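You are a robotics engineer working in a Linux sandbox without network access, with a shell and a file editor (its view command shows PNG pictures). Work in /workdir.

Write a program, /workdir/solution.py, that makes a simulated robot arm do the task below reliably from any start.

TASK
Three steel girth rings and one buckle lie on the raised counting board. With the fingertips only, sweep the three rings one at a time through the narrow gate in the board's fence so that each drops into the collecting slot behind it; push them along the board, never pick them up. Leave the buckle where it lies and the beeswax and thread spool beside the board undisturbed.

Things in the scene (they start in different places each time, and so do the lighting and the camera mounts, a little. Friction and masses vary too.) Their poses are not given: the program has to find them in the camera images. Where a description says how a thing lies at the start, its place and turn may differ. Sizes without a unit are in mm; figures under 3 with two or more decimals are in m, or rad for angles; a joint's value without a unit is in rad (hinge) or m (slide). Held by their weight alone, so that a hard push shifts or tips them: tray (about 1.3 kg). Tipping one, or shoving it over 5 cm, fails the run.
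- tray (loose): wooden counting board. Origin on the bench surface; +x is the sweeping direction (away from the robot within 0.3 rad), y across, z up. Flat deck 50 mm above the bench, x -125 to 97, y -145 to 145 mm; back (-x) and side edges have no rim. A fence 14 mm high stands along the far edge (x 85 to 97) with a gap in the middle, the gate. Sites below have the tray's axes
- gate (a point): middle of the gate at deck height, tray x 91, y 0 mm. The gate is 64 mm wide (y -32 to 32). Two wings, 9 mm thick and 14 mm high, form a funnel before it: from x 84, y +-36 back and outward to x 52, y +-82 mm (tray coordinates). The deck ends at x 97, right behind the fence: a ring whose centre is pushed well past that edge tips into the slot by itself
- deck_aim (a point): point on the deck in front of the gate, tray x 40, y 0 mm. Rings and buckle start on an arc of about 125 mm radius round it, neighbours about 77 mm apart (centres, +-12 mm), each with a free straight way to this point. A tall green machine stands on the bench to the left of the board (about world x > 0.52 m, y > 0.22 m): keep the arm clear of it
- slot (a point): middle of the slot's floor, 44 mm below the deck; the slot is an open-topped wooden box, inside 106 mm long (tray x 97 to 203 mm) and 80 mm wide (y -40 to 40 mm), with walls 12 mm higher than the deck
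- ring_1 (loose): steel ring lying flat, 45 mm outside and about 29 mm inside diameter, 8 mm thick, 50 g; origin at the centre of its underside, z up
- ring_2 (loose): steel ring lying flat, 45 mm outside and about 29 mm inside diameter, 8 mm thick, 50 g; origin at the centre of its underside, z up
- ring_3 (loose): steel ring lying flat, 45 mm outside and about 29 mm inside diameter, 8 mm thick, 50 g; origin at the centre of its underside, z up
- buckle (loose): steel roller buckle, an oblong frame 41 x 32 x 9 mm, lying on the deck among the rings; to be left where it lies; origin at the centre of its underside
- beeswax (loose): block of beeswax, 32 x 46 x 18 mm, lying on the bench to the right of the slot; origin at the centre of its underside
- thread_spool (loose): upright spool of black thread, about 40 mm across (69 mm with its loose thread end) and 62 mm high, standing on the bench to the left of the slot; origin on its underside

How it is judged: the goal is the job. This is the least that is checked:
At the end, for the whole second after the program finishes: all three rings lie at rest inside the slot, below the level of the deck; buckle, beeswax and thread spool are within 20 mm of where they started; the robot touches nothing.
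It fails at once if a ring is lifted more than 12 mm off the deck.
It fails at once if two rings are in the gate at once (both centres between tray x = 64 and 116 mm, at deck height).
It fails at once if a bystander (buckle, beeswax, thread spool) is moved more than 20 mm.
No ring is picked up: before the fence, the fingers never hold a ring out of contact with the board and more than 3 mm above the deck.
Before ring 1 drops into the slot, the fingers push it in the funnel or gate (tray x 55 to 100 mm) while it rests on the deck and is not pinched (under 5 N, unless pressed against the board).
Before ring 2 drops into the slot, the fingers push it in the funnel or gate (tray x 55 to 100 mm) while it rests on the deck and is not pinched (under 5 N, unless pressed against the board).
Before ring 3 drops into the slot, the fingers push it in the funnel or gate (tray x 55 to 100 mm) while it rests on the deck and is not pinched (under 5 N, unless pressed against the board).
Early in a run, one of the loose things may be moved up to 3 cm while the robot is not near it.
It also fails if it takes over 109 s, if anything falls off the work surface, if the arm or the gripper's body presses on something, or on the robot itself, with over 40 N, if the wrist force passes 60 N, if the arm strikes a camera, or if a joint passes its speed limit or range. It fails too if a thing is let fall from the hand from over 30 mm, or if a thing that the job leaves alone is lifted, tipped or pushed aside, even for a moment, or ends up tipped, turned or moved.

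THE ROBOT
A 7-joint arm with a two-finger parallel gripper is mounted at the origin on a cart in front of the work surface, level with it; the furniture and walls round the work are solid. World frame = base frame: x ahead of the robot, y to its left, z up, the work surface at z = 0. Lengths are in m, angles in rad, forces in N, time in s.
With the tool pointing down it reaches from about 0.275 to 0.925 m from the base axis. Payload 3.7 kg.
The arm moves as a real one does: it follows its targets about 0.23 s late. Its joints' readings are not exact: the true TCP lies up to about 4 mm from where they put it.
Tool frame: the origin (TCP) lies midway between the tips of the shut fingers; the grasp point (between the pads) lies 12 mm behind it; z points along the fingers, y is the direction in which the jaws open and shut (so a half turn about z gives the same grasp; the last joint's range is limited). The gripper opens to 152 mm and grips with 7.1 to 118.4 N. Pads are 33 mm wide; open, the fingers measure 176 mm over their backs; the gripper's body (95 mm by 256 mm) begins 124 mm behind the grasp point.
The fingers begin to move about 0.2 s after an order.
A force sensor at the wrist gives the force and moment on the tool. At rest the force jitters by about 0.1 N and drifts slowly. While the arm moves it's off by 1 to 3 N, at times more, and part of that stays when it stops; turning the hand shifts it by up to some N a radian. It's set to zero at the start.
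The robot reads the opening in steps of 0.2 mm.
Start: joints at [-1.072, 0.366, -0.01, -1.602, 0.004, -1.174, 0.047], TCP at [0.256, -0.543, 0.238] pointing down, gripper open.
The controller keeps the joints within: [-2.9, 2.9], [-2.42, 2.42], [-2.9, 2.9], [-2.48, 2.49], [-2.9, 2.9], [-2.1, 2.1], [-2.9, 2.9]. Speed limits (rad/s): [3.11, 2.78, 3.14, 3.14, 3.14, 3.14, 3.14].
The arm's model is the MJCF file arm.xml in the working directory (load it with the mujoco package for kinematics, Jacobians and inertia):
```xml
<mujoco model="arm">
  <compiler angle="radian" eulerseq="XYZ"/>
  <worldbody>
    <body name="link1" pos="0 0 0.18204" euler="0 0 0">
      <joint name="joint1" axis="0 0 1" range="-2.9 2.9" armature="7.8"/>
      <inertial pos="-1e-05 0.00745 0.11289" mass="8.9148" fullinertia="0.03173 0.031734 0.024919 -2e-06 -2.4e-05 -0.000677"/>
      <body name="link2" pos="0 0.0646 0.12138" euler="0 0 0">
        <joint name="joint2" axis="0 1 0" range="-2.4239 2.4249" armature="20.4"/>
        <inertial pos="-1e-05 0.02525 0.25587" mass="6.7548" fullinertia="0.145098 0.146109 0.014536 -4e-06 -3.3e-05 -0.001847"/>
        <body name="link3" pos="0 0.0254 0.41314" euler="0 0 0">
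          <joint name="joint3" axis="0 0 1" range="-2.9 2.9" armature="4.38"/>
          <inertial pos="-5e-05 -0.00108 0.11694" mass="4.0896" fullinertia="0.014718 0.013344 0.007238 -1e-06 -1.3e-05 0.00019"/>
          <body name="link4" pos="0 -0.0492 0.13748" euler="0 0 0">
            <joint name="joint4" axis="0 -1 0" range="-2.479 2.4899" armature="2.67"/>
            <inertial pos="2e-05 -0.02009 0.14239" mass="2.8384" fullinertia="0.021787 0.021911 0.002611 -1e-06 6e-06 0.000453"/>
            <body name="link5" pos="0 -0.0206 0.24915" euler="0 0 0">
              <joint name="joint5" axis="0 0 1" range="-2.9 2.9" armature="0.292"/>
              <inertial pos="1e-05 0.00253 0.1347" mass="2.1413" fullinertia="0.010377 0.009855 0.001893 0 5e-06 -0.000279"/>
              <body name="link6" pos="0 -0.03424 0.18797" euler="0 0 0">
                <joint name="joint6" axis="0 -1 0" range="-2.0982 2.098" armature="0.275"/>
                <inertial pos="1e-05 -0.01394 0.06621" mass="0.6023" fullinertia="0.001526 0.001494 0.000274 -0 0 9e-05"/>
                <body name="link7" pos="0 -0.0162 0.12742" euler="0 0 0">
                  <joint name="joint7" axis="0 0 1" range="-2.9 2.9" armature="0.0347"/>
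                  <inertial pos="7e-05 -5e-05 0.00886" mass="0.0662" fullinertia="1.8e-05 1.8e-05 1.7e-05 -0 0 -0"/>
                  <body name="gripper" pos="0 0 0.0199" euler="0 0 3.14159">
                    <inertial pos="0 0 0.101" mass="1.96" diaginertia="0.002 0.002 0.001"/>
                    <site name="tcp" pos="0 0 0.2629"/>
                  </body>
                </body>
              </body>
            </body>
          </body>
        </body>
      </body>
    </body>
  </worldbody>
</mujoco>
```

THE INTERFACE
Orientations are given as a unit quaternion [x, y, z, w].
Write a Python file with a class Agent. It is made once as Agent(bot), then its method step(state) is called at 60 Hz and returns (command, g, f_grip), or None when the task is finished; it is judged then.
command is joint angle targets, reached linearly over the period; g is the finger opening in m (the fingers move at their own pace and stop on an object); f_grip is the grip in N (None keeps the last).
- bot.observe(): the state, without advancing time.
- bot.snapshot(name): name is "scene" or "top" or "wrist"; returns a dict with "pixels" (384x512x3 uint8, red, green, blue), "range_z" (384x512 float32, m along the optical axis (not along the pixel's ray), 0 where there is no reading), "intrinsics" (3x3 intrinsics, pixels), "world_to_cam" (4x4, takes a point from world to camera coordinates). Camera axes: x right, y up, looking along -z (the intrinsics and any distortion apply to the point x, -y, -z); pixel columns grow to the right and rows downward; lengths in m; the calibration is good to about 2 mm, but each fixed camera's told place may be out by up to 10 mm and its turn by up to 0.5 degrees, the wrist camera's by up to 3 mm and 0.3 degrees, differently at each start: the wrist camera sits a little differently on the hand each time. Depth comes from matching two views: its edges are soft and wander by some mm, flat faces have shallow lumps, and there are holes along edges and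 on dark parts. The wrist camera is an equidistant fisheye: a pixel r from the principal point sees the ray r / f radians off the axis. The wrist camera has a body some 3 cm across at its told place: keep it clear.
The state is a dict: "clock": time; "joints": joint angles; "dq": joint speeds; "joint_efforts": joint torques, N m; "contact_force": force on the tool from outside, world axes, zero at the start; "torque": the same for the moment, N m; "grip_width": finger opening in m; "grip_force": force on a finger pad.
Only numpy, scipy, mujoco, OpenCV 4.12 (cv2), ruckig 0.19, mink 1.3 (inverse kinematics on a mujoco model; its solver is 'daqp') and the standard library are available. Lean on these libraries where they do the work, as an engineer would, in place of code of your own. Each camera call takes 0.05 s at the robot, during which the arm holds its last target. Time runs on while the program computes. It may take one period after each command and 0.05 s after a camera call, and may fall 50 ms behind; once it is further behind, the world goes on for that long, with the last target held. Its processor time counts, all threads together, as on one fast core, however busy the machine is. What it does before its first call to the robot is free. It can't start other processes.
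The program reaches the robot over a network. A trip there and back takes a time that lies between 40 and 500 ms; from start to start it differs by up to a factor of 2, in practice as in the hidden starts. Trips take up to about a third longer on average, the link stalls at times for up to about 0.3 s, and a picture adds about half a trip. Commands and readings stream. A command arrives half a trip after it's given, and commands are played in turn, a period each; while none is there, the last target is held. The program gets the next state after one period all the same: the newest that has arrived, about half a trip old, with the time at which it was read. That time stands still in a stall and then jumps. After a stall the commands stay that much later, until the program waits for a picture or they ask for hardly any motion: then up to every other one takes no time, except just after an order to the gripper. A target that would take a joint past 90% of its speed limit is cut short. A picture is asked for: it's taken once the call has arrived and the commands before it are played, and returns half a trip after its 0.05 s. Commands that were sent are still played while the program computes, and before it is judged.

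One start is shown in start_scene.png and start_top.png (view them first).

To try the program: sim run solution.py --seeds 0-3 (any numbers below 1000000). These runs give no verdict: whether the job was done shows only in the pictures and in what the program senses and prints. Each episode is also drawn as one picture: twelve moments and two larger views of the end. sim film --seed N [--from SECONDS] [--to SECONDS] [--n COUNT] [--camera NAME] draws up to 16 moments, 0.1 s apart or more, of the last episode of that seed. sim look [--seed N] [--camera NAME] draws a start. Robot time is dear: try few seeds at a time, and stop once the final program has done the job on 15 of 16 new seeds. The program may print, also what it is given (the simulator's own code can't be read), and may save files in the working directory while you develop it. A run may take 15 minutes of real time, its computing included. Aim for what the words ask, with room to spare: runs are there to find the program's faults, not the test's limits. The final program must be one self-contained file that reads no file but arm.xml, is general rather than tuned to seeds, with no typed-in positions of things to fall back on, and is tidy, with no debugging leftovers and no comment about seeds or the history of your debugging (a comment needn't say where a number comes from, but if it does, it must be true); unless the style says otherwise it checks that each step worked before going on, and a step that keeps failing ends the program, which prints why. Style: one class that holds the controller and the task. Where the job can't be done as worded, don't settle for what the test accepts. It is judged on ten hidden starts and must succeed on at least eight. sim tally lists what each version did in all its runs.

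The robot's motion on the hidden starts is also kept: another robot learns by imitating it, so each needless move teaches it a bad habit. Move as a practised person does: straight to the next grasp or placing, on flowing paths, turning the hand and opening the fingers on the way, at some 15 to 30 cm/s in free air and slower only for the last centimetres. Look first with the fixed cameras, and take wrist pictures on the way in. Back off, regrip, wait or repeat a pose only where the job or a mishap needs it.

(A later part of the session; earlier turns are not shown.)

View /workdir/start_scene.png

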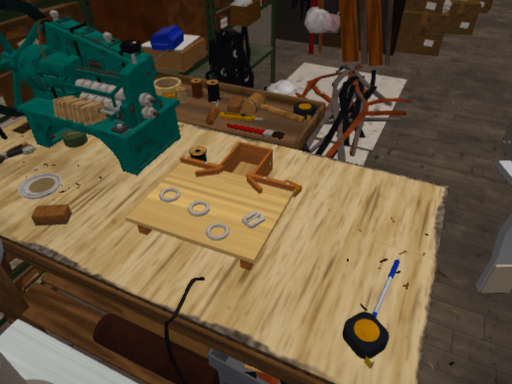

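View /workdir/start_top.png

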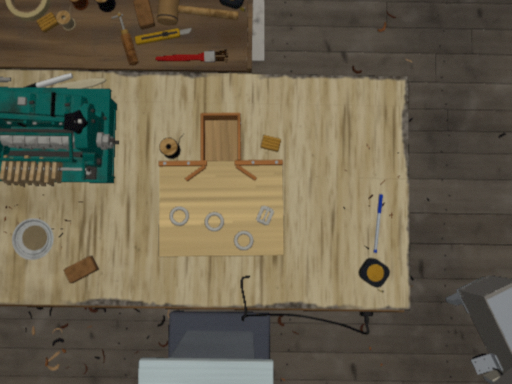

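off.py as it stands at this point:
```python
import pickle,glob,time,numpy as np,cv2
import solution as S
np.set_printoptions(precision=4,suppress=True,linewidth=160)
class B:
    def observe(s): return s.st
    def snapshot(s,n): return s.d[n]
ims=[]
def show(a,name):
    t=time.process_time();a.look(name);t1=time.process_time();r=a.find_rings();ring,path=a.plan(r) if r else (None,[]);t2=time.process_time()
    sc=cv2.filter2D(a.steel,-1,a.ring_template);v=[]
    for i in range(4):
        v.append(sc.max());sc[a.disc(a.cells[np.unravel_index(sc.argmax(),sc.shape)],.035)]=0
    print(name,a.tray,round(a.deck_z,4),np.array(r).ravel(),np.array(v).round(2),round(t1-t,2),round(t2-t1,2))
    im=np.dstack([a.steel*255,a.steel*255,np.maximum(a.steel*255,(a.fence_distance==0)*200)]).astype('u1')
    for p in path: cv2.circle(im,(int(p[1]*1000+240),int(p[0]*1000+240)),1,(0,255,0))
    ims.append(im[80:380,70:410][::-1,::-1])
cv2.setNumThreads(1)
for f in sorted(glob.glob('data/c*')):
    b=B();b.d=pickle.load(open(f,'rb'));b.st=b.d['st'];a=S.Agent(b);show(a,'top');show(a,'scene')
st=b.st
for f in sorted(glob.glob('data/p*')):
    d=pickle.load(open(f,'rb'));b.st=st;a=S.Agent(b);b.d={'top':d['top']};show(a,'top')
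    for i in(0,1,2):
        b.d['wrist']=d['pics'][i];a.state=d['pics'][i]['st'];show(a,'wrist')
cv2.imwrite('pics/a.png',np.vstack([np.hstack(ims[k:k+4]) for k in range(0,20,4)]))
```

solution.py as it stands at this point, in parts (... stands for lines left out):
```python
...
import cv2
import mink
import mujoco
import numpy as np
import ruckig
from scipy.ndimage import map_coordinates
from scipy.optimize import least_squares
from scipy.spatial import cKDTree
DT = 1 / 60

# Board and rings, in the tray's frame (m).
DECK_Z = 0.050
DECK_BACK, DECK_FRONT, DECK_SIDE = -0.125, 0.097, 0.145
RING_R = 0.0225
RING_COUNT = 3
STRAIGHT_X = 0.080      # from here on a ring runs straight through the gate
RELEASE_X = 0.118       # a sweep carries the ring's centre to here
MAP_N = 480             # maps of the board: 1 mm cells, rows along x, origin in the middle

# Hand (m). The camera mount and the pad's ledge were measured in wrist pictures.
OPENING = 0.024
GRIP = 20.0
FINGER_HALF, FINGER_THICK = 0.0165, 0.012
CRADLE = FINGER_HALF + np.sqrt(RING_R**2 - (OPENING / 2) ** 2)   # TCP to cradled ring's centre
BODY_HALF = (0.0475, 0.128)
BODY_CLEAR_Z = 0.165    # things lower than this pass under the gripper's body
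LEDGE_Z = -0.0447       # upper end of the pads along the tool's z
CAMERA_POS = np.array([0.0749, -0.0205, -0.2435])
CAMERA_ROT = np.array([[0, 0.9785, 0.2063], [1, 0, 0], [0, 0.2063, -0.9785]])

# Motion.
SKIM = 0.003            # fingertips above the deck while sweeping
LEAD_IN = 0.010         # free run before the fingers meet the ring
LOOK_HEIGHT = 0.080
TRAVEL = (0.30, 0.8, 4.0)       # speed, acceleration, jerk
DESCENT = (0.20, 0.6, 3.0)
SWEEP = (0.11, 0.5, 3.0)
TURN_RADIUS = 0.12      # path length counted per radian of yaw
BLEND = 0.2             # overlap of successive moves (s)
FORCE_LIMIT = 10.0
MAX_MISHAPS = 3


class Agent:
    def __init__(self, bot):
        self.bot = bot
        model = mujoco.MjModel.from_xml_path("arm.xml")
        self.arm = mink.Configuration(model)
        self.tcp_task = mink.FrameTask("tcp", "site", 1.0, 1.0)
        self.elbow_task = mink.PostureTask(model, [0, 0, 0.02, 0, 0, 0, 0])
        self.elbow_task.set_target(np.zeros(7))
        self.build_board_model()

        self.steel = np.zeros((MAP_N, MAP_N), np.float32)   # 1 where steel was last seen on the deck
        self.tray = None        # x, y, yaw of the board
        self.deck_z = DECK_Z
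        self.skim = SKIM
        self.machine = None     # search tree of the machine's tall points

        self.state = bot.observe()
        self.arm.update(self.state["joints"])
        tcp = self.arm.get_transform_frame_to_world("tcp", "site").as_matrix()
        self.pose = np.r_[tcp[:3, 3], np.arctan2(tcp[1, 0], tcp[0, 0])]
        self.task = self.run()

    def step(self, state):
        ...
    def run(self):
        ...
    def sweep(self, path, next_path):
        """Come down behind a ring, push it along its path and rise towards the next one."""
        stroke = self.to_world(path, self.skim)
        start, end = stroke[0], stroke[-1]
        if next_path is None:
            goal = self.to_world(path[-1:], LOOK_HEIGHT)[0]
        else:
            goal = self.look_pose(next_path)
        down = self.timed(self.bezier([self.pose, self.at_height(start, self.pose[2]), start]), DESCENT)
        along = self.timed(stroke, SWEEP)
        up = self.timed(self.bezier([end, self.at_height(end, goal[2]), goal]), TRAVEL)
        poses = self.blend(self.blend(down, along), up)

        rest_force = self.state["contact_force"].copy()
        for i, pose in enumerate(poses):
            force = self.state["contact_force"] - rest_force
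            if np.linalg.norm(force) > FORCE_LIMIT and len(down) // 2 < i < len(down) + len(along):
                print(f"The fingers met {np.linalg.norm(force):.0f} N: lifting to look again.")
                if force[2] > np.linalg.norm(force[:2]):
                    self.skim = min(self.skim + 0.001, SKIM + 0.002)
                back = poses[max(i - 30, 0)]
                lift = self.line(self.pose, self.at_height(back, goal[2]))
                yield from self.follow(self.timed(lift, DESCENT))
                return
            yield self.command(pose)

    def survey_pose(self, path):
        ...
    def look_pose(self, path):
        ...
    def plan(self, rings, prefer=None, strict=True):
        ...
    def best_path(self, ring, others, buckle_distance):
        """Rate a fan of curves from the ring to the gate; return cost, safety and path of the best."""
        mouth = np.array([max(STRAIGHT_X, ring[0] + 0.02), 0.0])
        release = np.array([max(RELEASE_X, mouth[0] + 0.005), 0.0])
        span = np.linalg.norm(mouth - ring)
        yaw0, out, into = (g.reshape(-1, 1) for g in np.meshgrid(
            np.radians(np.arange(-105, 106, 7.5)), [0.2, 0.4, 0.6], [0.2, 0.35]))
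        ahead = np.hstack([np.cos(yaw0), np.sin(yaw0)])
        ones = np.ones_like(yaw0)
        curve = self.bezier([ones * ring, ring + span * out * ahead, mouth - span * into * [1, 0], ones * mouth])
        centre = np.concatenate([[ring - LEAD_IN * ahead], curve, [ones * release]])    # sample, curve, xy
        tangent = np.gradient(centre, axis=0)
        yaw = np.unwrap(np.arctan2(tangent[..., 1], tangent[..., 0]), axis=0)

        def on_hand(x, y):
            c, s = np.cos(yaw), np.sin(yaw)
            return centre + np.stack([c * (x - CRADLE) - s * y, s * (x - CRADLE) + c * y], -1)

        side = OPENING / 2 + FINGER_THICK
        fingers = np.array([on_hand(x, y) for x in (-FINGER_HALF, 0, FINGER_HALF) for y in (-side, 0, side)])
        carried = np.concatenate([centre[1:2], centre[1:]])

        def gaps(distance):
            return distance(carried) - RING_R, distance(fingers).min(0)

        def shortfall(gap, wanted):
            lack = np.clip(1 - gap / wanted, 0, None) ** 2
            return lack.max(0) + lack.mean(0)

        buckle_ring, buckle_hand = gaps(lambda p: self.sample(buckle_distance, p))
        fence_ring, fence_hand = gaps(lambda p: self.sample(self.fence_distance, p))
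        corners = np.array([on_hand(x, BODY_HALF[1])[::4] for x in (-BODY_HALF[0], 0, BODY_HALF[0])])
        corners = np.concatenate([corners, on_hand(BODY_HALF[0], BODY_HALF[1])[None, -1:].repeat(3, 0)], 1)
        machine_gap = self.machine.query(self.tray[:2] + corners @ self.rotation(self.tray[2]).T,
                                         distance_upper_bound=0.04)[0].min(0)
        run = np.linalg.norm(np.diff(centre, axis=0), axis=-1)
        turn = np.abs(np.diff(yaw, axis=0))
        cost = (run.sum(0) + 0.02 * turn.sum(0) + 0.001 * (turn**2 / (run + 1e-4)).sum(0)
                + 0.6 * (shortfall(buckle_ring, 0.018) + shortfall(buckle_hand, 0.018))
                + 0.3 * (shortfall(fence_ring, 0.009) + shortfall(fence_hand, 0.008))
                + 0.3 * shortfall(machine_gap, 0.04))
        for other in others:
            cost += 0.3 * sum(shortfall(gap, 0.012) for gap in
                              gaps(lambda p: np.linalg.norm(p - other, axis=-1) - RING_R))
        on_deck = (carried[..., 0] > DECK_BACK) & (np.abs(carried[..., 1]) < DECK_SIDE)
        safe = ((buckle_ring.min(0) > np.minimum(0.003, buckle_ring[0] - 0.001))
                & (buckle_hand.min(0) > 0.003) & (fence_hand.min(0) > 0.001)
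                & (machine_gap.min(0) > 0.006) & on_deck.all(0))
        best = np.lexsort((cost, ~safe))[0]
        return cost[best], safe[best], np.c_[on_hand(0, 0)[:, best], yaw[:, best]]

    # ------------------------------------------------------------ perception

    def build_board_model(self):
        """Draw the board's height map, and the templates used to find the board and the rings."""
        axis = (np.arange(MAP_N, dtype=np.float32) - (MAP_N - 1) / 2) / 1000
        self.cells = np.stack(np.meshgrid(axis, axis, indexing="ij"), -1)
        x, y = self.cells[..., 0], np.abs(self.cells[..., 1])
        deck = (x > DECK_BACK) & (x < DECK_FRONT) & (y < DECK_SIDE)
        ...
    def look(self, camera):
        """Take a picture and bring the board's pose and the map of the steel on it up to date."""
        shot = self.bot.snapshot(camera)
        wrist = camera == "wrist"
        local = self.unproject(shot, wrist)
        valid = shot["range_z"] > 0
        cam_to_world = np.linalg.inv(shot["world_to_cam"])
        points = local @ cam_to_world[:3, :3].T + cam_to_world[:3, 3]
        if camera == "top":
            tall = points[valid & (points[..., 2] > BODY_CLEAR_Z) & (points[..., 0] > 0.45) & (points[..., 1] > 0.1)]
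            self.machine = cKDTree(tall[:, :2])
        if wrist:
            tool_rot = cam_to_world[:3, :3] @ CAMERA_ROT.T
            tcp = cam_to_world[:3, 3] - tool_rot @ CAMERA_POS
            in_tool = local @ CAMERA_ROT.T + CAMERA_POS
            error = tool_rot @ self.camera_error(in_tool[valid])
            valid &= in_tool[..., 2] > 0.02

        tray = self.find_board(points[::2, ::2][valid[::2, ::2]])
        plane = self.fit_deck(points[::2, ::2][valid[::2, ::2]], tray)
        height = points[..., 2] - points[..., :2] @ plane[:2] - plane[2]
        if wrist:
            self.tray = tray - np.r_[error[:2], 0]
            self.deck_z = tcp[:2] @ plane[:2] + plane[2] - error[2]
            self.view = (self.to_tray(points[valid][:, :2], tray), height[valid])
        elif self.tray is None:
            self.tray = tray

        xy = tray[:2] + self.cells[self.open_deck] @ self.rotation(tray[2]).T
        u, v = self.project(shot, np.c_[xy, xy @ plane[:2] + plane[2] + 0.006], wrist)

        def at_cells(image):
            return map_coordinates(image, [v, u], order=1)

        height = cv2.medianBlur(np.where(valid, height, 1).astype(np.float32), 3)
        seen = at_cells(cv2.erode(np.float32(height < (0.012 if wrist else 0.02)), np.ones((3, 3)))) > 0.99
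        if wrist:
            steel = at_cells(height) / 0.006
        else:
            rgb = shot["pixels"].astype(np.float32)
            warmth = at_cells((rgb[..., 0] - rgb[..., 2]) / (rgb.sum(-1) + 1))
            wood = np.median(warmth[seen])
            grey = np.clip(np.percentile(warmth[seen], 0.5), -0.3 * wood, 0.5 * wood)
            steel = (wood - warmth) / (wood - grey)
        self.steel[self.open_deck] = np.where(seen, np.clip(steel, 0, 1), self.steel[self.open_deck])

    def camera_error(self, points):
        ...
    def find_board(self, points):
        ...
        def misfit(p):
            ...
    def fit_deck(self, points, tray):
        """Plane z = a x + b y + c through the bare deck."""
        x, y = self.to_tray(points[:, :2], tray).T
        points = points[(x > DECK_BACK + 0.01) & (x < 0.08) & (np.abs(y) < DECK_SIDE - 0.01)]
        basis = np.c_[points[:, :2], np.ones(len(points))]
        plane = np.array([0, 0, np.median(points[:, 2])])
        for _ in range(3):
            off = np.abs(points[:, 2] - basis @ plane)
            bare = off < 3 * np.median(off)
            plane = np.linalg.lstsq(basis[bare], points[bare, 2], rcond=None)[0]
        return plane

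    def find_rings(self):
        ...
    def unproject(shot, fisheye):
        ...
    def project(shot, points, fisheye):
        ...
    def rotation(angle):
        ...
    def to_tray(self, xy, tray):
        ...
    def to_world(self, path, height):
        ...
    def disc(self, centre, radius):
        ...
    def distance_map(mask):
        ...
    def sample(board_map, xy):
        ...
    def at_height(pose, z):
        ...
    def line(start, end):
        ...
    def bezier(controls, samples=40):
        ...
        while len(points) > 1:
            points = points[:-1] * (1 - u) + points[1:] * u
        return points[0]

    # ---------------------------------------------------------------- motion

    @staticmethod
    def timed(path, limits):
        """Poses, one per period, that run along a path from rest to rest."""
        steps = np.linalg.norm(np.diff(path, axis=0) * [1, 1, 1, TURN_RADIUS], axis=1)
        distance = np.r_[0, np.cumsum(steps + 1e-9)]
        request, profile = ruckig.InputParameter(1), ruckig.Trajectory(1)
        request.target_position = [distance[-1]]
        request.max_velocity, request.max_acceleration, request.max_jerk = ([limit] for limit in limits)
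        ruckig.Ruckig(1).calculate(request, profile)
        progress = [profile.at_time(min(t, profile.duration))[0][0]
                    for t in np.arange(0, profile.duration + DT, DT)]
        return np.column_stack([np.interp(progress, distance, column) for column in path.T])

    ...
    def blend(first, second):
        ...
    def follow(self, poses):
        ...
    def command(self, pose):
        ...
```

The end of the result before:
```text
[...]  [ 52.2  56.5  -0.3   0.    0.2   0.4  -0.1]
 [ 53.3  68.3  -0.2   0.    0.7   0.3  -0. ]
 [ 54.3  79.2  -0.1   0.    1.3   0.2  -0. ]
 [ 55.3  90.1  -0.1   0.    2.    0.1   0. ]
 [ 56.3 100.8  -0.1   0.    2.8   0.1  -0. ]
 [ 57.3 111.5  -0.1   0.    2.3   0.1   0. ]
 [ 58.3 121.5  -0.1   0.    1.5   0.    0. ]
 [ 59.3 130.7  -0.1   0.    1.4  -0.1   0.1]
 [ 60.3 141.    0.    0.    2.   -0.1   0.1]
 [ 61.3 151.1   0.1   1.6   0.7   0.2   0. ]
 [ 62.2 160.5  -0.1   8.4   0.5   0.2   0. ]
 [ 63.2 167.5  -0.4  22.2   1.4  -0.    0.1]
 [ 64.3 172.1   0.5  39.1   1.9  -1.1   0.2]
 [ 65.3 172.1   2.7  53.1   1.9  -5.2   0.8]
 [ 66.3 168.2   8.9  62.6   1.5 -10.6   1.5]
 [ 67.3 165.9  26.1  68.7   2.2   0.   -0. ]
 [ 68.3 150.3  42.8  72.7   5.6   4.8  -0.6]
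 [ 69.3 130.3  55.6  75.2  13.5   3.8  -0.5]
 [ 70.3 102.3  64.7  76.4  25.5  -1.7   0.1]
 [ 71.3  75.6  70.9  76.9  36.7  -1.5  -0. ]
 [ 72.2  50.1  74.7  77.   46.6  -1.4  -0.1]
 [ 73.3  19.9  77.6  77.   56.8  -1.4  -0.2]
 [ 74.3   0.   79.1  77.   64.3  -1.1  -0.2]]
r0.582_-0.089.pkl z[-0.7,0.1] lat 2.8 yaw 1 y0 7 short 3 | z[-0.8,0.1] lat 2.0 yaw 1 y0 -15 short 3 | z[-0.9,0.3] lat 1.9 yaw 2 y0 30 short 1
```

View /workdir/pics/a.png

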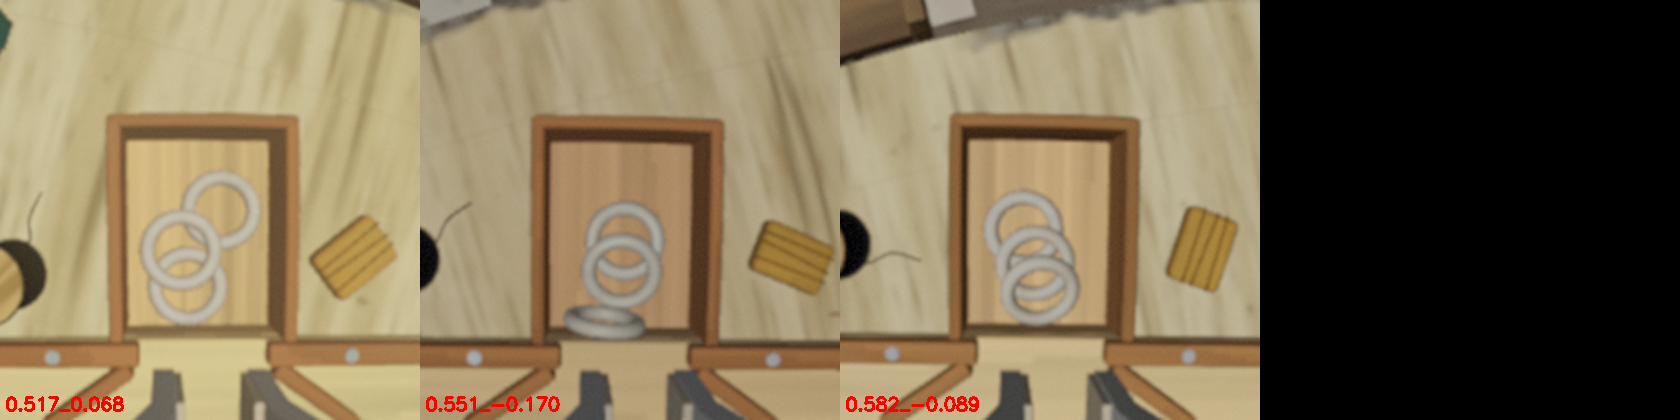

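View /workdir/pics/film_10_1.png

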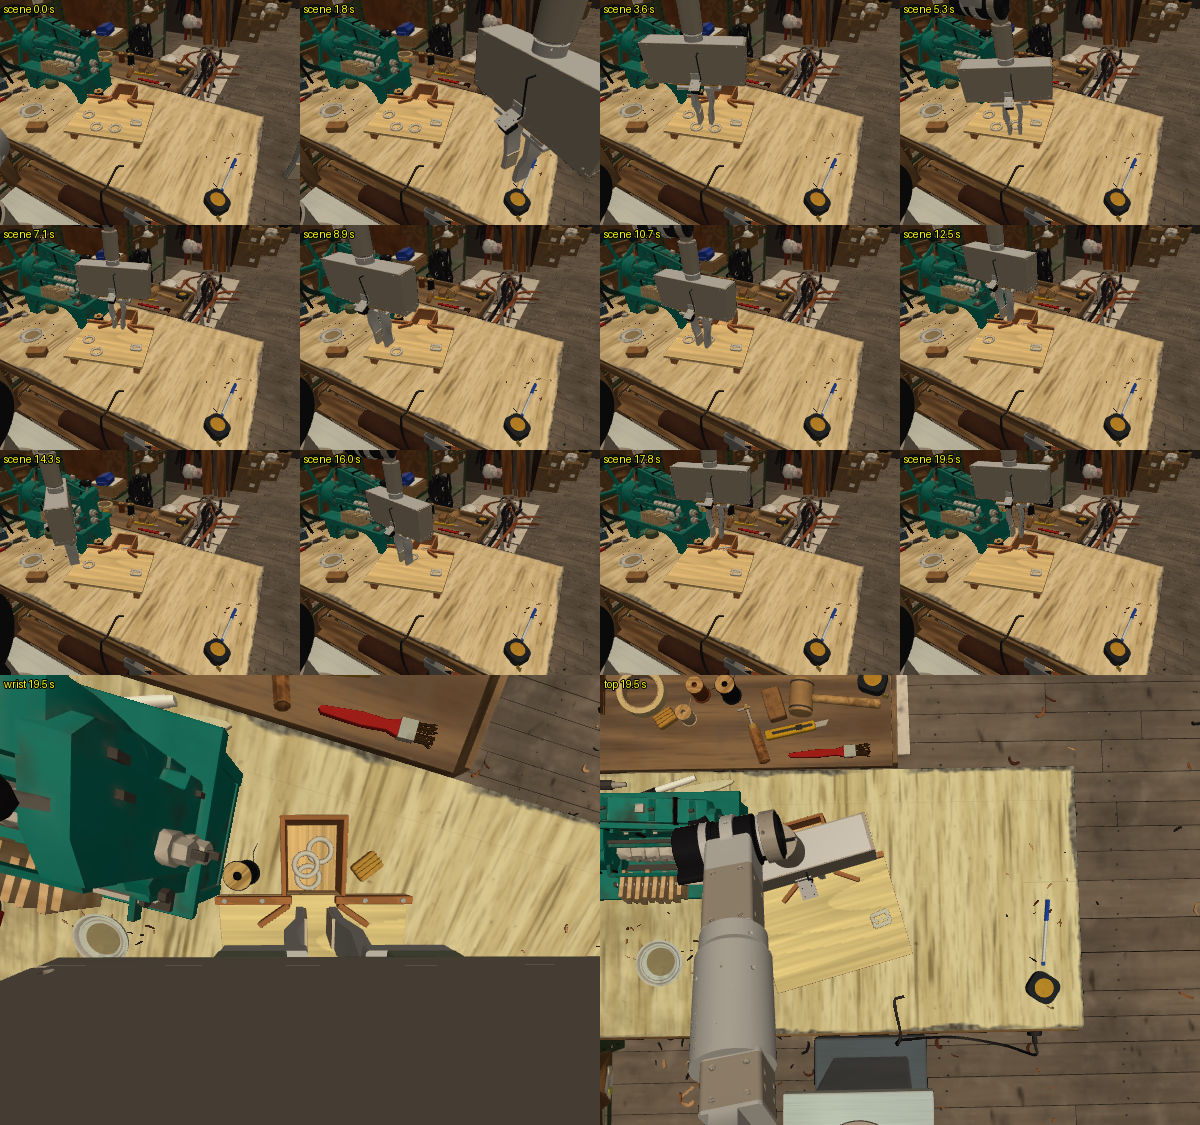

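```bash
cd /workdir; cat > drop.py <<'E'
import mujoco,numpy as np,sys
from multiprocessing import Pool
def trial(a):
    vs,seed=a;rg=np.random.default_rng(seed);mu=rg.uniform(.25,.7);tc=rg.choice([.004,.008,.015])
    n=12;R=.0185
    caps=''.join(f'<geom type="capsule" size=".004" mass="{.05/n}" fromto="{R*np.cos(2*np.pi*i/n)} {R*np.sin(2*np.pi*i/n)} 0 {R*np.cos(2*np.pi*(i+1)/n)} {R*np.sin(2*np.pi*(i+1)/n)} 0"/>' for i in range(n))
    def box(x0,x1,y0,y1,z0,z1):return f'<geom type="box" pos="{(x0+x1)/2} {(y0+y1)/2} {(z0+z1)/2}" size="{(x1-x0)/2} {(y1-y0)/2} {(z1-z0)/2}"/>'
    x=f'''<mujoco><option timestep=".001" cone="elliptic" impratio="5"/><default><geom friction="{mu}" solref="{tc} 1"/></default><worldbody>
    {box(-.2,.097,-.3,.3,0,.05)}{box(.097,.21,-.05,.05,-.02,.006)}{box(.203,.22,-.05,.05,0,.062)}{box(.097,.21,.04,.06,0,.062)}{box(.097,.21,-.06,-.04,0,.062)}
    <body pos="0 0 .054" gravcomp="1"><joint type="slide" axis="1 0 0" armature="100"/><joint type="slide" axis="0 1 0" armature="100"/><geom type="box" pos="0 .018 .02" size=".0165 .006 .02" friction="1"/><geom type="box" pos="0 -.018 .02" size=".0165 .006 .02" friction="1"/></body>
    {''.join(f'<body pos="-.15 {.1*k-.1} .054"><freejoint/>{caps}</body>' for k in range(3))}</worldbody></mujoco>'''
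    m=mujoco.MjModel.from_xml_string(x);d=mujoco.MjData(m)
    for k in range(3):
        y=rg.normal(0,.002);an=rg.uniform(0,6);d.qpos[:2]=-.03,y;d.qpos[2+7*k:9+7*k]=.006,y,.054,np.cos(an),0,0,np.sin(an);v=0;V=vs[k]*rg.uniform(.93,1.07)
        for i in range(9000):
            v=min(V,v+.001*1.2) if d.qpos[0]<.08 else max(0,v-.002)
            d.qvel[:2]=v,0;mujoco.mj_step(m,d)
            if v==0:break
        d.qpos[0]=0
        for i in range(900):d.qvel[:2]=0;mujoco.mj_step(m,d)
    top=[d.xpos[2+k][2]+R*np.sqrt(max(0,1-d.xmat[2+k][8]**2))+.004 for k in range(3)]
    return max(top),np.mean(d.xpos[2:,0])
if __name__=='__main__':
  with Pool(4) as p:
    for vs in eval(sys.argv[1]):
        r=np.array(p.map(trial,[(vs,s) for s in range(80)]));print(vs,'top>44mm',(r[:,0]>.044).mean(),'>50',(r[:,0]>.05).mean(),'mean top',r[:,0].mean().round(4),'x',r[:,1].mean().round(3),flush=True)
E
time OMP_NUM_THREADS=1 python drop.py "[(v,v,v) for v in (.05,.1,.15,.2,.25,.3,.35)]+[(.3,.25,.2),(.1,.2,.3)]"
cat > v6.py <<'E'
import pickle,cv2,numpy as np
d=pickle.load(open('data/r0.551_-0.170.pkl','rb'))
s=[x[1] for x in d['shots'] if x[0]=='scene'][0];e=[e for e in d['ev'] if e[1]=='scene'][0]
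z=s['range_z'];h=cv2.applyColorMap(np.uint8(np.clip((z-.6)/.4,0,1)*255),cv2.COLORMAP_TURBO)
cv2.imwrite('pics/b.png',np.hstack([cv2.resize(x[120:280,200:360],(480,480)) for x in(s['pixels'][...,::-1],h)]+[np.dstack([np.uint8(e[4][::-1,::-1]*255)]*3)]))
E
python v6.py
```

View /workdir/pics/b.png

```text
(0.05, 0.05, 0.05) top>44mm 0.4125 >50 0.3625 mean top 0.0427 x 0.126
(0.1, 0.1, 0.1) top>44mm 0.9875 >50 0.225 mean top 0.0485 x 0.131
(0.15, 0.15, 0.15) top>44mm 0.3375 >50 0.0 mean top 0.0419 x 0.127
(0.2, 0.2, 0.2) top>44mm 0.15 >50 0.0 mean top 0.039 x 0.126
(0.25, 0.25, 0.25) top>44mm 0.1125 >50 0.0 mean top 0.0364 x 0.124
(0.3, 0.3, 0.3) top>44mm 0.0 >50 0.0 mean top 0.0344 x 0.129
(0.35, 0.35, 0.35) top>44mm 0.0 >50 0.0 mean top 0.0337 x 0.133
(0.3, 0.25, 0.2) top>44mm 0.3875 >50 0.05 mean top 0.0413 x 0.122
(0.1, 0.2, 0.3) top>44mm 0.55 >50 0.0 mean top 0.0415 x 0.13

real	2m0.435s
user	7m14.806s
sys	0m0.189s
```

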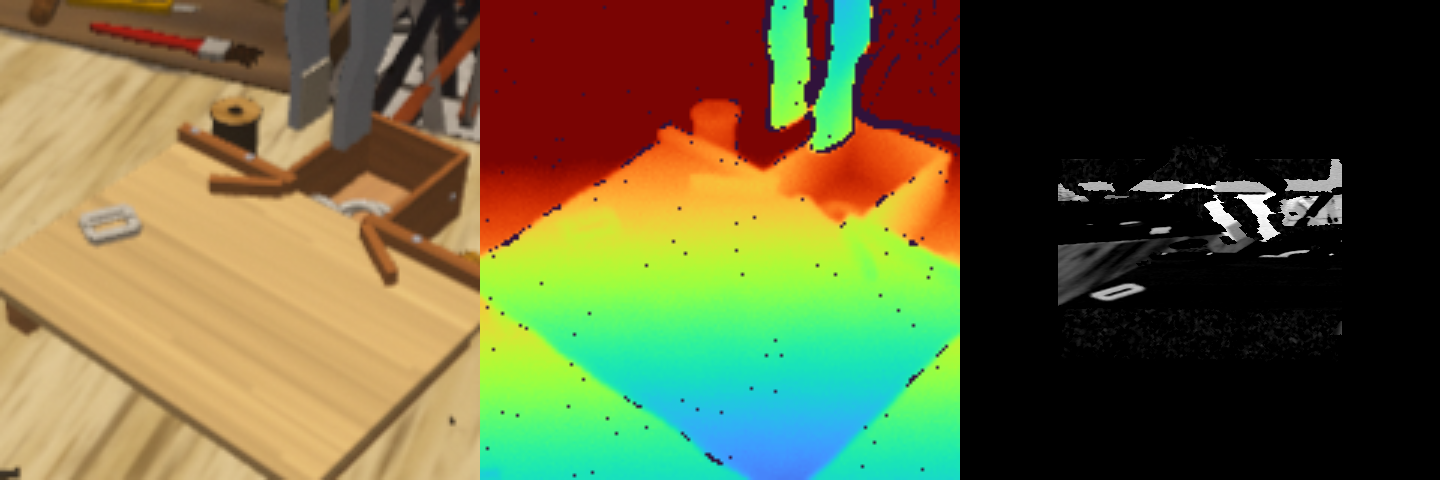

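```bash
cd /workdir; python - <<'E'
s=open('solution.py').read()
def R(a,b):
    global s
    assert a in s,a
    s=s.replace(a,b)
R('''        points = points[(x > DECK_BACK + 0.01) & (x < 0.08) & (np.abs(y) < DECK_SIDE - 0.01)]
''','''        points = points[(x > DECK_BACK + 0.01) & (x < 0.08) & (np.abs(y) < DECK_SIDE - 0.01)
                        & (np.abs(points[:, 2] - DECK_Z) < 0.02)]
''')
R('''STRAIGHT_X = 0.080      # from here on a ring runs straight through the gate
RELEASE_X = 0.118       # a sweep carries the ring's centre to here
''','''STRAIGHT_X = 0.075      # from here on a ring runs straight through the gate
STROKE_ENDS = (0.138, 0.128, 0.118)     # where the cradle stops; shorter if the machine is near
''')
R('SKIM = 0.003 ','SKIM = 0.004 ')
R('''SWEEP = (0.11, 0.5, 3.0)
''','''SWEEP = (0.13, 0.5, 3.0)
FLICK = (0.27, 1.5, 12.0)       # a ring that leaves the deck slowly may stay on edge in the slot
FLICK_LENGTH = 0.085
''')
R('''        along = self.timed(stroke, SWEEP)
''','''        along = self.timed(stroke, SWEEP, flick=True)
''')
R('''    def timed(path, limits):
        """Poses, one per period, that run along a path from rest to rest."""
''','''    def timed(path, limits, flick=False):
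        """Poses, one per period, that run along a path from rest to rest; a flick speeds up its end."""
''')
a=s.index("        request, profile = ruckig");b=s.index("        return np.column_stack([np.interp(progress")
s=s[:a]+'''        legs = [(distance[-1], 0.0, limits)]
        if flick:
            run_up = max(distance[-1] - FLICK_LENGTH, 0.005)
            legs = [(run_up, min(0.99 * limits[0], 4 * run_up), limits), (distance[-1], 0.0, FLICK)]
        request, otg, progress = ruckig.InputParameter(1), ruckig.Ruckig(1, DT), [0.0]
        for position, speed, bounds in legs:
            request.target_position, request.target_velocity = [position], [speed]
            request.max_velocity, request.max_acceleration, request.max_jerk = ([bound] for bound in bounds)
            output, result = ruckig.OutputParameter(1), ruckig.Result.Working
            while result == ruckig.Result.Working:
                result = otg.update(request, output)
                output.pass_to_input(request)
                progress.append(output.new_position[0])
'''+s[b:]
R('''        release = np.array([max(RELEASE_X, mouth[0] + 0.005), 0.0])
''','''        release = np.array([max(self.stroke_end(), mouth[0] + 0.005), 0.0])
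''')
a=s.index("        corners = np.array([on_hand(x, BODY");b=s.index("        run = np.linalg.norm(np.diff(centre")
s=s[:a]+'''        machine_gap = self.machine_gap(on_hand(0, 0)[1::4], yaw[1::4])
'''+s[b:]
R('''    # ------------------------------------------------------------ perception
''','''    def stroke_end(self):
        for x in STROKE_ENDS:
            if self.machine_gap(np.array([x - CRADLE, 0]), np.array(0.0)) > 0.022:
                break
        return x

    def machine_gap(self, tcp, yaw):
        """Distance from the left end of the gripper's body to the machine, for hand poses on the tray."""
        ahead, left = np.stack([np.cos(yaw), np.sin(yaw)], -1), np.stack([-np.sin(yaw), np.cos(yaw)], -1)
        edge = np.array([tcp + k * BODY_HALF[0] * ahead + BODY_HALF[1] * left for k in (-1, 0, 1)])
        return self.machine.query(self.tray[:2] + edge @ self.rotation(self.tray[2]).T,
                                  distance_upper_bound=0.04)[0].min(0)

    # ------------------------------------------------------------ perception
''')
R('''            self.view = (self.to_tray(points[valid][:, :2], tray), height[valid])
''','''            x, y = self.to_tray(points[valid][:, :2], tray).T
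            in_slot = np.sort(height[valid][(x > 0.101) & (x < 0.195) & (np.abs(y) < 0.034)])
            self.pile_top = in_slot[-20] if len(in_slot) > 1000 else None
''')
R('''        self.machine = None ''','''        self.pile_top = None    # height of the slot's contents above the deck, if in view
        self.machine = None ''')
open('solution.py','w').write(s)
E
sed -i 's/round(s.deck_z,4),np.round/round(s.deck_z,4),s.pile_top and round(s.pile_top,4),np.round/' wrap.txt
cat > v7.py <<'E'
exec(open('off.py').read().split('cv2.setNum')[0])
for f in sorted(glob.glob('data/r*')):
    d=pickle.load(open(f,'rb'));b=B();b.st=d['shots'][0][2];a=S.Agent(b)
    for n,w,st in d['shots']:
        b.d={n:w};a.state=st;a.look(n);r=a.find_rings();print(n,a.pile_top,len(r),a.stroke_end())
for L in(.04,.09,.1,.12,.2):
    p=a.timed(np.array([[0,0,0,0],[L,0,0,0.]]),S.SWEEP,True)[:,0];print(L,(np.diff(p)*60)[::3].round(2),np.interp(L-.041,p[1:],np.diff(p)*60))
E
python v7.py && mkdir -p old && mv data/r* old/ && cat solution.py wrap.txt > dev.py && sim run dev.py --seeds 0-3 && python an.py
```

View /workdir/pics/a.png

```text
top None 3 0.118
wrist None 3 0.118
wrist None 2 0.118
wrist -0.0266639701990022 1 0.118
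wrist -0.026475487429843195 1 0.118
scene -0.026475487429843195 0 0.118
top None 3 0.138
wrist None 3 0.138
wrist None 2 0.138
wrist -0.022967960765335013 1 0.138
wrist -0.00019170561845620326 1 0.138
scene -0.00019170561845620326 0 0.138
wrist -0.0003821892270593069 0 0.138
top None 3 0.138
wrist None 3 0.138
wrist None 2 0.138
wrist None 1 0.138
wrist -0.019063686422396434 1 0.138
scene -0.019063686422396434 0 0.138
0.04 [0.   0.01 0.02 0.03 0.03 0.02 0.02 0.04 0.09 0.14 0.15 0.14 0.09 0.03 0.  ] 0.00013888888541666676
0.09 [0.   0.01 0.02 0.03 0.03 0.02 0.02 0.04 0.09 0.16 0.23 0.26 0.27 0.25 0.2  0.12 0.05 0.01 0.  ] 0.2696504330829928
0.1 [0.   0.01 0.02 0.04 0.05 0.06 0.07 0.06 0.06 0.09 0.15 0.22 0.26 0.27 0.25 0.2  0.12 0.05 0.01 0.  ] 0.26922944779833907
0.12 [0.   0.01 0.02 0.04 0.06 0.09 0.11 0.12 0.13 0.13 0.13 0.16 0.22 0.26 0.27 0.25 0.2  0.13 0.06 0.01 0.  ] 0.26944614503816394
0.2 [0.   0.01 0.02 0.04 0.06 0.09 0.11 0.12 0.13 0.13 0.13 0.13 0.13 0.13 0.13 0.13 0.13 0.13 0.13 0.13 0.13 0.13 0.13 0.15 0.2  0.25 0.27 0.26 0.22 0.15 0.08
 0.03 0.  ] 0.2694314420017705
seed 0: ran (17.55 s, 0.36 s of it while the program computed)
  peaks (forces smoothed over 0.04 s; joint_speed as a share of its limit): {'wrist_N': 4.7, 'joint_speed': 0.45}
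  printed:
    0.00 top [ 0.5508 -0.1703 -0.2981] 0.05 None [[-0.037, -0.108], [-0.061, -0.031], [-0.08, 0.045]]
    2.42 wrist [ 0.5459 -0.1732 -0.2925] 0.0501 None [[-0.036, -0.108], [-0.06, -0.031], [-0.078, 0.045]]
    6.78 wrist [ 0.5461 -0.1713 -0.3043] 0.0501 None [[-0.035, -0.109], [-0.079, 0.043]]
    11.28 wrist [ 0.5454 -0.1755 -0.2914] 0.0502 -0.0222 [[-0.036, -0.107]]
    15.48 wrist [ 0.5474 -0.1715 -0.2985] 0.0499 -0.0162 []
    15.48 scene [ 0.5474 -0.1715 -0.2985] 0.0499 -0.0162 []
    Done: the three rings are in the slot.
    data/r0.551_-0.170.pkl
seed 1: ran (17.51 s, 0.39 s of it while the program computed)
  peaks (forces smoothed over 0.04 s; joint_speed as a share of its limit): {'wrist_N': 2.9, 'joint_speed': 0.54}
  printed:
    0.00 top [0.517  0.0676 0.2629] 0.05 None [[-0.03, 0.086], [-0.082, -0.038], [-0.088, 0.029]]
    2.99 wrist [0.5241 0.0499 0.2655] 0.0503 None [[-0.08, -0.035], [-0.026, 0.088], [-0.084, 0.033]]
    7.31 wrist [0.5246 0.0519 0.256 ] 0.0501 None [[-0.086, 0.032], [-0.028, 0.087]]
    11.56 wrist [0.5236 0.0539 0.2528] 0.0502 -0.0296 [[-0.028, 0.086]]
    15.38 wrist [0.5253 0.0525 0.2613] 0.05 -0.0227 []
    15.38 scene [0.5253 0.0525 0.2613] 0.05 -0.0227 []
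    Done: the three rings are in the slot.
    data/r0.517_0.068.pkl
seed 2: ran (17.38 s, 0.55 s of it while the program computed)
  peaks (forces smoothed over 0.04 s; joint_speed as a share of its limit): {'wrist_N': 3.13, 'joint_speed': 0.31}
  printed:
    0.00 top [ 0.5818 -0.0893 -0.2469] 0.05 None [[-0.093, -0.086], [-0.094, 0.034], [-0.047, -0.02]]
    2.79 wrist [ 0.5732 -0.0971 -0.2549] 0.0501 None [[-0.091, -0.084], [-0.045, -0.018], [-0.093, 0.036]]
    6.97 wrist [ 0.5724 -0.0947 -0.2628] 0.0499 None [[-0.09, -0.086], [-0.092, 0.034]]
    11.47 wrist [ 0.572  -0.0986 -0.2458] 0.0499 None [[-0.091, -0.083]]
    15.56 wrist [ 0.5743 -0.0945 -0.2557] 0.0498 0.0204 []
    15.56 scene [ 0.5743 -0.0945 -0.2557] 0.0498 0.0204 []
    Done: the three rings are in the slot.
    data/r0.582_-0.089.pkl
seed 3: ran (17.8 s, 0.47 s of it while the program computed)
  peaks (forces smoothed over 0.04 s; joint_speed as a share of its limit): {'wrist_N': 3.06, 'joint_speed': 0.5}
  printed:
    0.00 top [ 0.4988 -0.1258  0.0485] 0.05 None [[-0.022, -0.097], [-0.081, -0.039], [0.005, -0.002]]
    2.48 wrist [ 0.4992 -0.1218  0.0479] 0.0502 None [[0.007, -0.001], [-0.02, -0.096], [-0.079, -0.037]]
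    7.03 wrist [ 0.5004 -0.1219  0.0473] 0.0501 None [[-0.022, -0.096], [-0.08, -0.037]]
    11.47 wrist [ 0.5001 -0.1218  0.0457] 0.0503 -0.0209 [[-0.021, -0.096]]
    15.62 wrist [ 0.501  -0.1195  0.0399] 0.0499 -0.0157 []
    15.62 scene [ 0.501  -0.1195  0.0399] 0.0499 -0.0157 []
    Done: the three rings are in the slot.
    data/r0.499_-0.126.pkl
seed 0 drawn, picture: /workdir/pics/film_14_0.png
seed 1 drawn, picture: /workdir/pics/film_14_1.png
seed 2 drawn, picture: /workdir/pics/film_14_2.png
seed 3 drawn, picture: /workdir/pics/film_14_3.png
4 run
r0.499_-0.126.pkl z[-0.8,0.1] lat 4.6 yaw 3 y0 30 short 6 | z[-0.8,0.8] lat 1.9 yaw 3 y0 15 short 5 | z[-1.8,0.6] lat 4.1 yaw 5 y0 52 short 2
r0.517_0.068.pkl z[-0.7,0.6] lat 2.3 yaw 3 y0 15 short 5 | z[-0.6,0.7] lat 3.0 yaw 2 y0 -15 short 6 | z[-2.0,-1.2] lat 6.1 yaw 4 y0 -60 short 2
r0.551_-0.170.pkl z[-0.8,1.0] lat 3.4 yaw 3 y0 15 short 5 | z[-0.8,0.9] lat 2.3 yaw 3 y0 -22 short 5 | z[-1.4,1.2] lat 2.8 yaw 5 y0 52 short 2
r0.582_-0.089.pkl z[-0.7,0.3] lat 7.4 yaw 2 y0 7 short 5 | z[-0.8,0.9] lat 2.7 yaw 2 y0 -15 short 5 | z[-0.9,1.1] lat 2.0 yaw 4 y0 30 short 2
```

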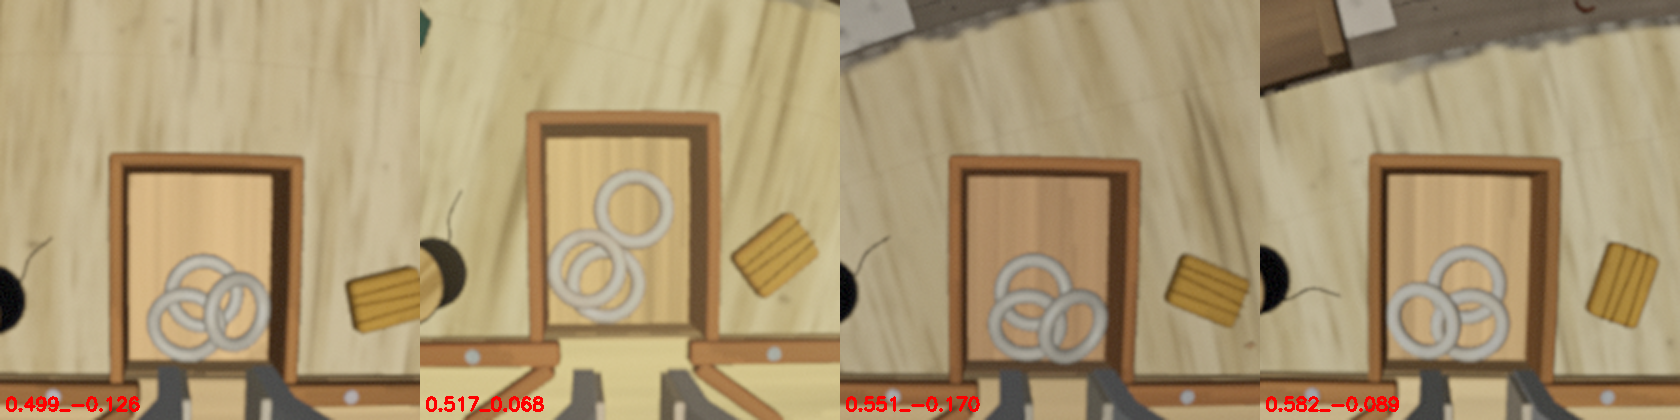

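```bash
cd /workdir; cat > an2.py <<'E'
import pickle,sys,glob,numpy as np,cv2
import solution as S
from off2 import B
np.set_printoptions(precision=1,suppress=True,linewidth=170)
for f in sorted(glob.glob('data/r*')):
    d=pickle.load(open(f,'rb'));L=d['log'];b=B();b.st=d['shots'][0][2];a=S.Agent(b)
    T=np.array([e[2] for e in d['ev'] if e[1]=='wrist']);t=T.mean(0);o=[]
    for k,(i,p,w) in enumerate(d['plans']):
        j=d['plans'][k+1][0] if k+1<len(d['plans']) else len(L)
        X=L[i:j];X=X[X[:,7]<.05+.016];xy=a.to_tray(X[:,5:7],t);yaw=X[:,8]-t[2];c,s=np.cos(yaw),np.sin(yaw)
        F=np.array([xy+np.c_[c*x-s*y,s*x+c*y] for x in(-.0165,0,.0165) for y in(-.024,.024)])
        st=[e for e in d['ev'] if e[0]<=i][-1][4]>.5;last=[e for e in d['ev']][-1][4]>.5
        last=cv2.morphologyEx(np.uint8(last&(a.cells[...,0]<.04)),cv2.MORPH_OPEN,np.ones((3,3)));bd=a.distance_map(last)
        C=xy+S.CRADLE*np.c_[c,s]
        o.append(f"fence {a.sample(a.fence_distance,F).min()*1000:.1f} buckle {a.sample(bd,F).min()*1000:.0f}/{a.sample(bd,C[np.argmax(X[:,7]<.056):]).min()*1000-22.5:.0f}")
        if len(sys.argv)>1: print(k,np.c_[xy*1000,np.degrees(yaw)][xy[:,0]>0][::4].T)
    print(f[5:],' | '.join(o),'tray spread',np.ptp(T,axis=0)*1000)
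E
cat > off2.py <<'E'
class B:
    def observe(s): return s.st
    def snapshot(s,n): return s.d[n]
E
python an2.py v
```

```text
0 [[ 0.8  7.6 13.5 21.  28.1 34.7 49.8 62.2 77.2 85.9 92.1 95.1 95.4 92.9]
 [ 6.5  7.4  7.2  5.8  4.4  3.   0.9  0.1 -0.4 -0.5 -0.3 -0.2 -0.2  0.3]
 [-3.5 -5.9 -6.7 -6.2 -4.3 -3.1 -1.7 -1.1 -0.5 -0.3 -0.1  0.1  0.2  0.6]]
1 [[  0.5   8.9  15.2  22.2  31.6  43.4  55.8  70.3  82.6  91.9  95.3  97.5  96.6]
 [-14.3 -11.4  -9.2  -6.6  -4.   -2.5  -1.7  -1.1  -0.7  -0.4  -0.2  -0.3  -0.2]
 [ 12.7  11.    9.3   6.9   4.3   2.7   1.8   1.1   0.7   0.5   0.4   0.4   1. ]]
2 [[  0.3   4.3   8.7  13.1  16.1  19.   21.8  23.6  25.7  27.2  29.   30.4  32.2  33.7  36.   41.5  52.1  63.6  78.1  87.   94.5  96.7  98.2  98.2]
 [-67.  -61.1 -54.4 -47.4 -42.3 -37.  -31.7 -27.9 -23.5 -20.3 -16.5 -13.7 -10.3  -7.7  -4.8  -2.4  -1.   -0.3   0.3   0.6   1.    1.1   1.    1. ]
 [ 50.8  49.8  48.2  45.9  43.8  41.   37.5  34.5  30.6  27.4  23.3  20.   15.7  12.3   8.3   5.2   3.1   2.    1.1   0.8   0.4   0.3   0.2   0.1]]
r0.499_-0.126.pkl fence 8.0 buckle 17/40 | fence 7.6 buckle 25/27 | fence 7.4 buckle 63/77 tray spread [1.8 2.4 8. ]
0 [[  1.2  10.8  20.9  35.2  49.1  61.3  69.9  74.6  76.5  75.6]
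 [-13.3 -10.2  -7.2  -4.5  -2.9  -2.   -1.4  -1.   -0.8  -0.5]
 [ 11.4   9.1   6.4   4.    2.6   1.7   1.2   0.9   0.6   0.4]]
1 [[ 2.  11.7 23.8 37.9 52.2 63.9 71.7 75.8 77.2 75.9]
 [ 7.4  5.1  2.8  1.  -0.3 -1.4 -2.1 -2.5 -2.6 -2.5]
 [-8.  -6.1 -4.1 -2.6 -1.6 -1.1 -0.8 -0.6 -0.6 -1.3]]
2 [[  0.3   3.8   7.4  10.9  14.4  17.6  21.1  28.2  37.6  49.5  60.6  67.6  73.   76.   76.9  77.2]
 [ 39.3  34.7  30.5  26.5  22.7  19.6  16.4  11.6   8.7   6.7   5.7   5.1   4.6   4.2   3.7   3.1]
 [-33.9 -30.9 -27.7 -24.5 -21.1 -18.  -14.4  -8.9  -5.6  -3.4  -2.1  -1.4  -0.8  -0.5  -0.5  -0.4]]
r0.517_0.068.pkl fence 7.5 buckle 27/28 | fence 5.6 buckle 67/73 | fence 3.9 buckle 77/89 tray spread [ 1.8  4.  12.7]
0 [[  0.1   7.7  15.   22.   30.1  41.4  53.7  68.3  82.1  90.8  95.4  97.   95.5]
 [-13.7 -11.2  -8.6  -6.1  -3.6  -1.8  -0.8  -0.1   0.4   0.8   1.    1.    1. ]
 [ 12.7  11.3   9.5   7.1   4.8   3.1   2.1   1.3   0.9   0.6   0.5   0.3   0. ]]
1 [[  2.2   8.1  14.5  20.5  27.2  36.3  48.9  63.3  75.2  87.   92.7  96.2  96.7  94.5]
 [ 14.   12.    9.7   7.7   5.5   3.6   2.2   1.4   0.9   0.5   0.3   0.1  -0.   -1.6]
 [-12.3 -11.3  -9.8  -8.   -5.7  -3.8  -2.4  -1.6  -1.1  -0.8  -0.6  -0.4  -0.1   0.7]]
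2 [[  1.    5.8   9.1  12.6  16.1  18.8  21.2  23.5  25.7  27.8  29.6  32.1  34.9  41.   51.9  65.3  78.   87.9  93.4  96.3  98.2  98.2]
 [-59.5 -52.5 -47.3 -41.8 -36.2 -31.6 -27.5 -23.6 -20.  -16.7 -13.9 -10.5  -7.6  -5.1  -3.5  -2.5  -2.   -1.6  -1.4  -1.3  -1.3  -1.2]
 [ 47.1  44.9  42.9  40.3  37.   33.8  30.4  26.9  23.3  19.7  16.4  12.1   8.2   5.3   3.3   2.1   1.3   0.9   0.7   0.5   0.4   0.4]]
r0.551_-0.170.pkl fence 7.3 buckle 73/80 | fence 6.3 buckle 33/32 | fence 6.7 buckle 78/96 tray spread [ 2.   4.2 13. ]
0 [[  1.8  10.2  18.4  26.6  35.1  49.5  64.1  77.7  87.   93.7  97.   97.4  94.8]
 [-13.8 -12.8 -11.8 -10.5  -9.2  -7.5  -5.8  -4.2  -3.1  -2.3  -1.9  -1.9  -2.2]
 [  8.4   7.6   6.4   4.5   3.    1.6   1.    0.6   0.4   0.3   0.2  -0.   -0.4]]
1 [[ 0.   7.8 15.6 23.3 34.4 50.1 65.1 78.4 88.  93.6 96.  95.4 93.2]
 [10.7  8.6  6.6  4.9  3.4  2.3  1.7  1.3  0.9  0.5  0.2 -0.8 -2.2]
 [-9.  -7.6 -5.9 -4.3 -2.8 -1.7 -1.2 -0.9 -0.7 -0.6 -0.4 -0.2  0.3]]
2 [[  0.    5.8  11.8  16.2  21.4  25.9  30.1  38.8  50.7  62.8  77.5  87.4  93.4  96.4  97.7  97.6]
 [-28.8 -24.6 -20.2 -17.  -13.2 -10.   -7.4  -4.6  -2.9  -1.3   0.5   1.7   2.5   2.9   3.    2.9]
 [ 25.   22.8  19.9  17.4  14.   10.8   7.8   4.8   3.1   2.2   1.5   1.2   1.1   1.    0.9   0.9]]
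r0.582_-0.089.pkl fence 3.6 buckle 74/75 | fence 6.3 buckle 35/35 | fence 5.6 buckle 77/88 tray spread [ 2.2  4.1 17.1]
```

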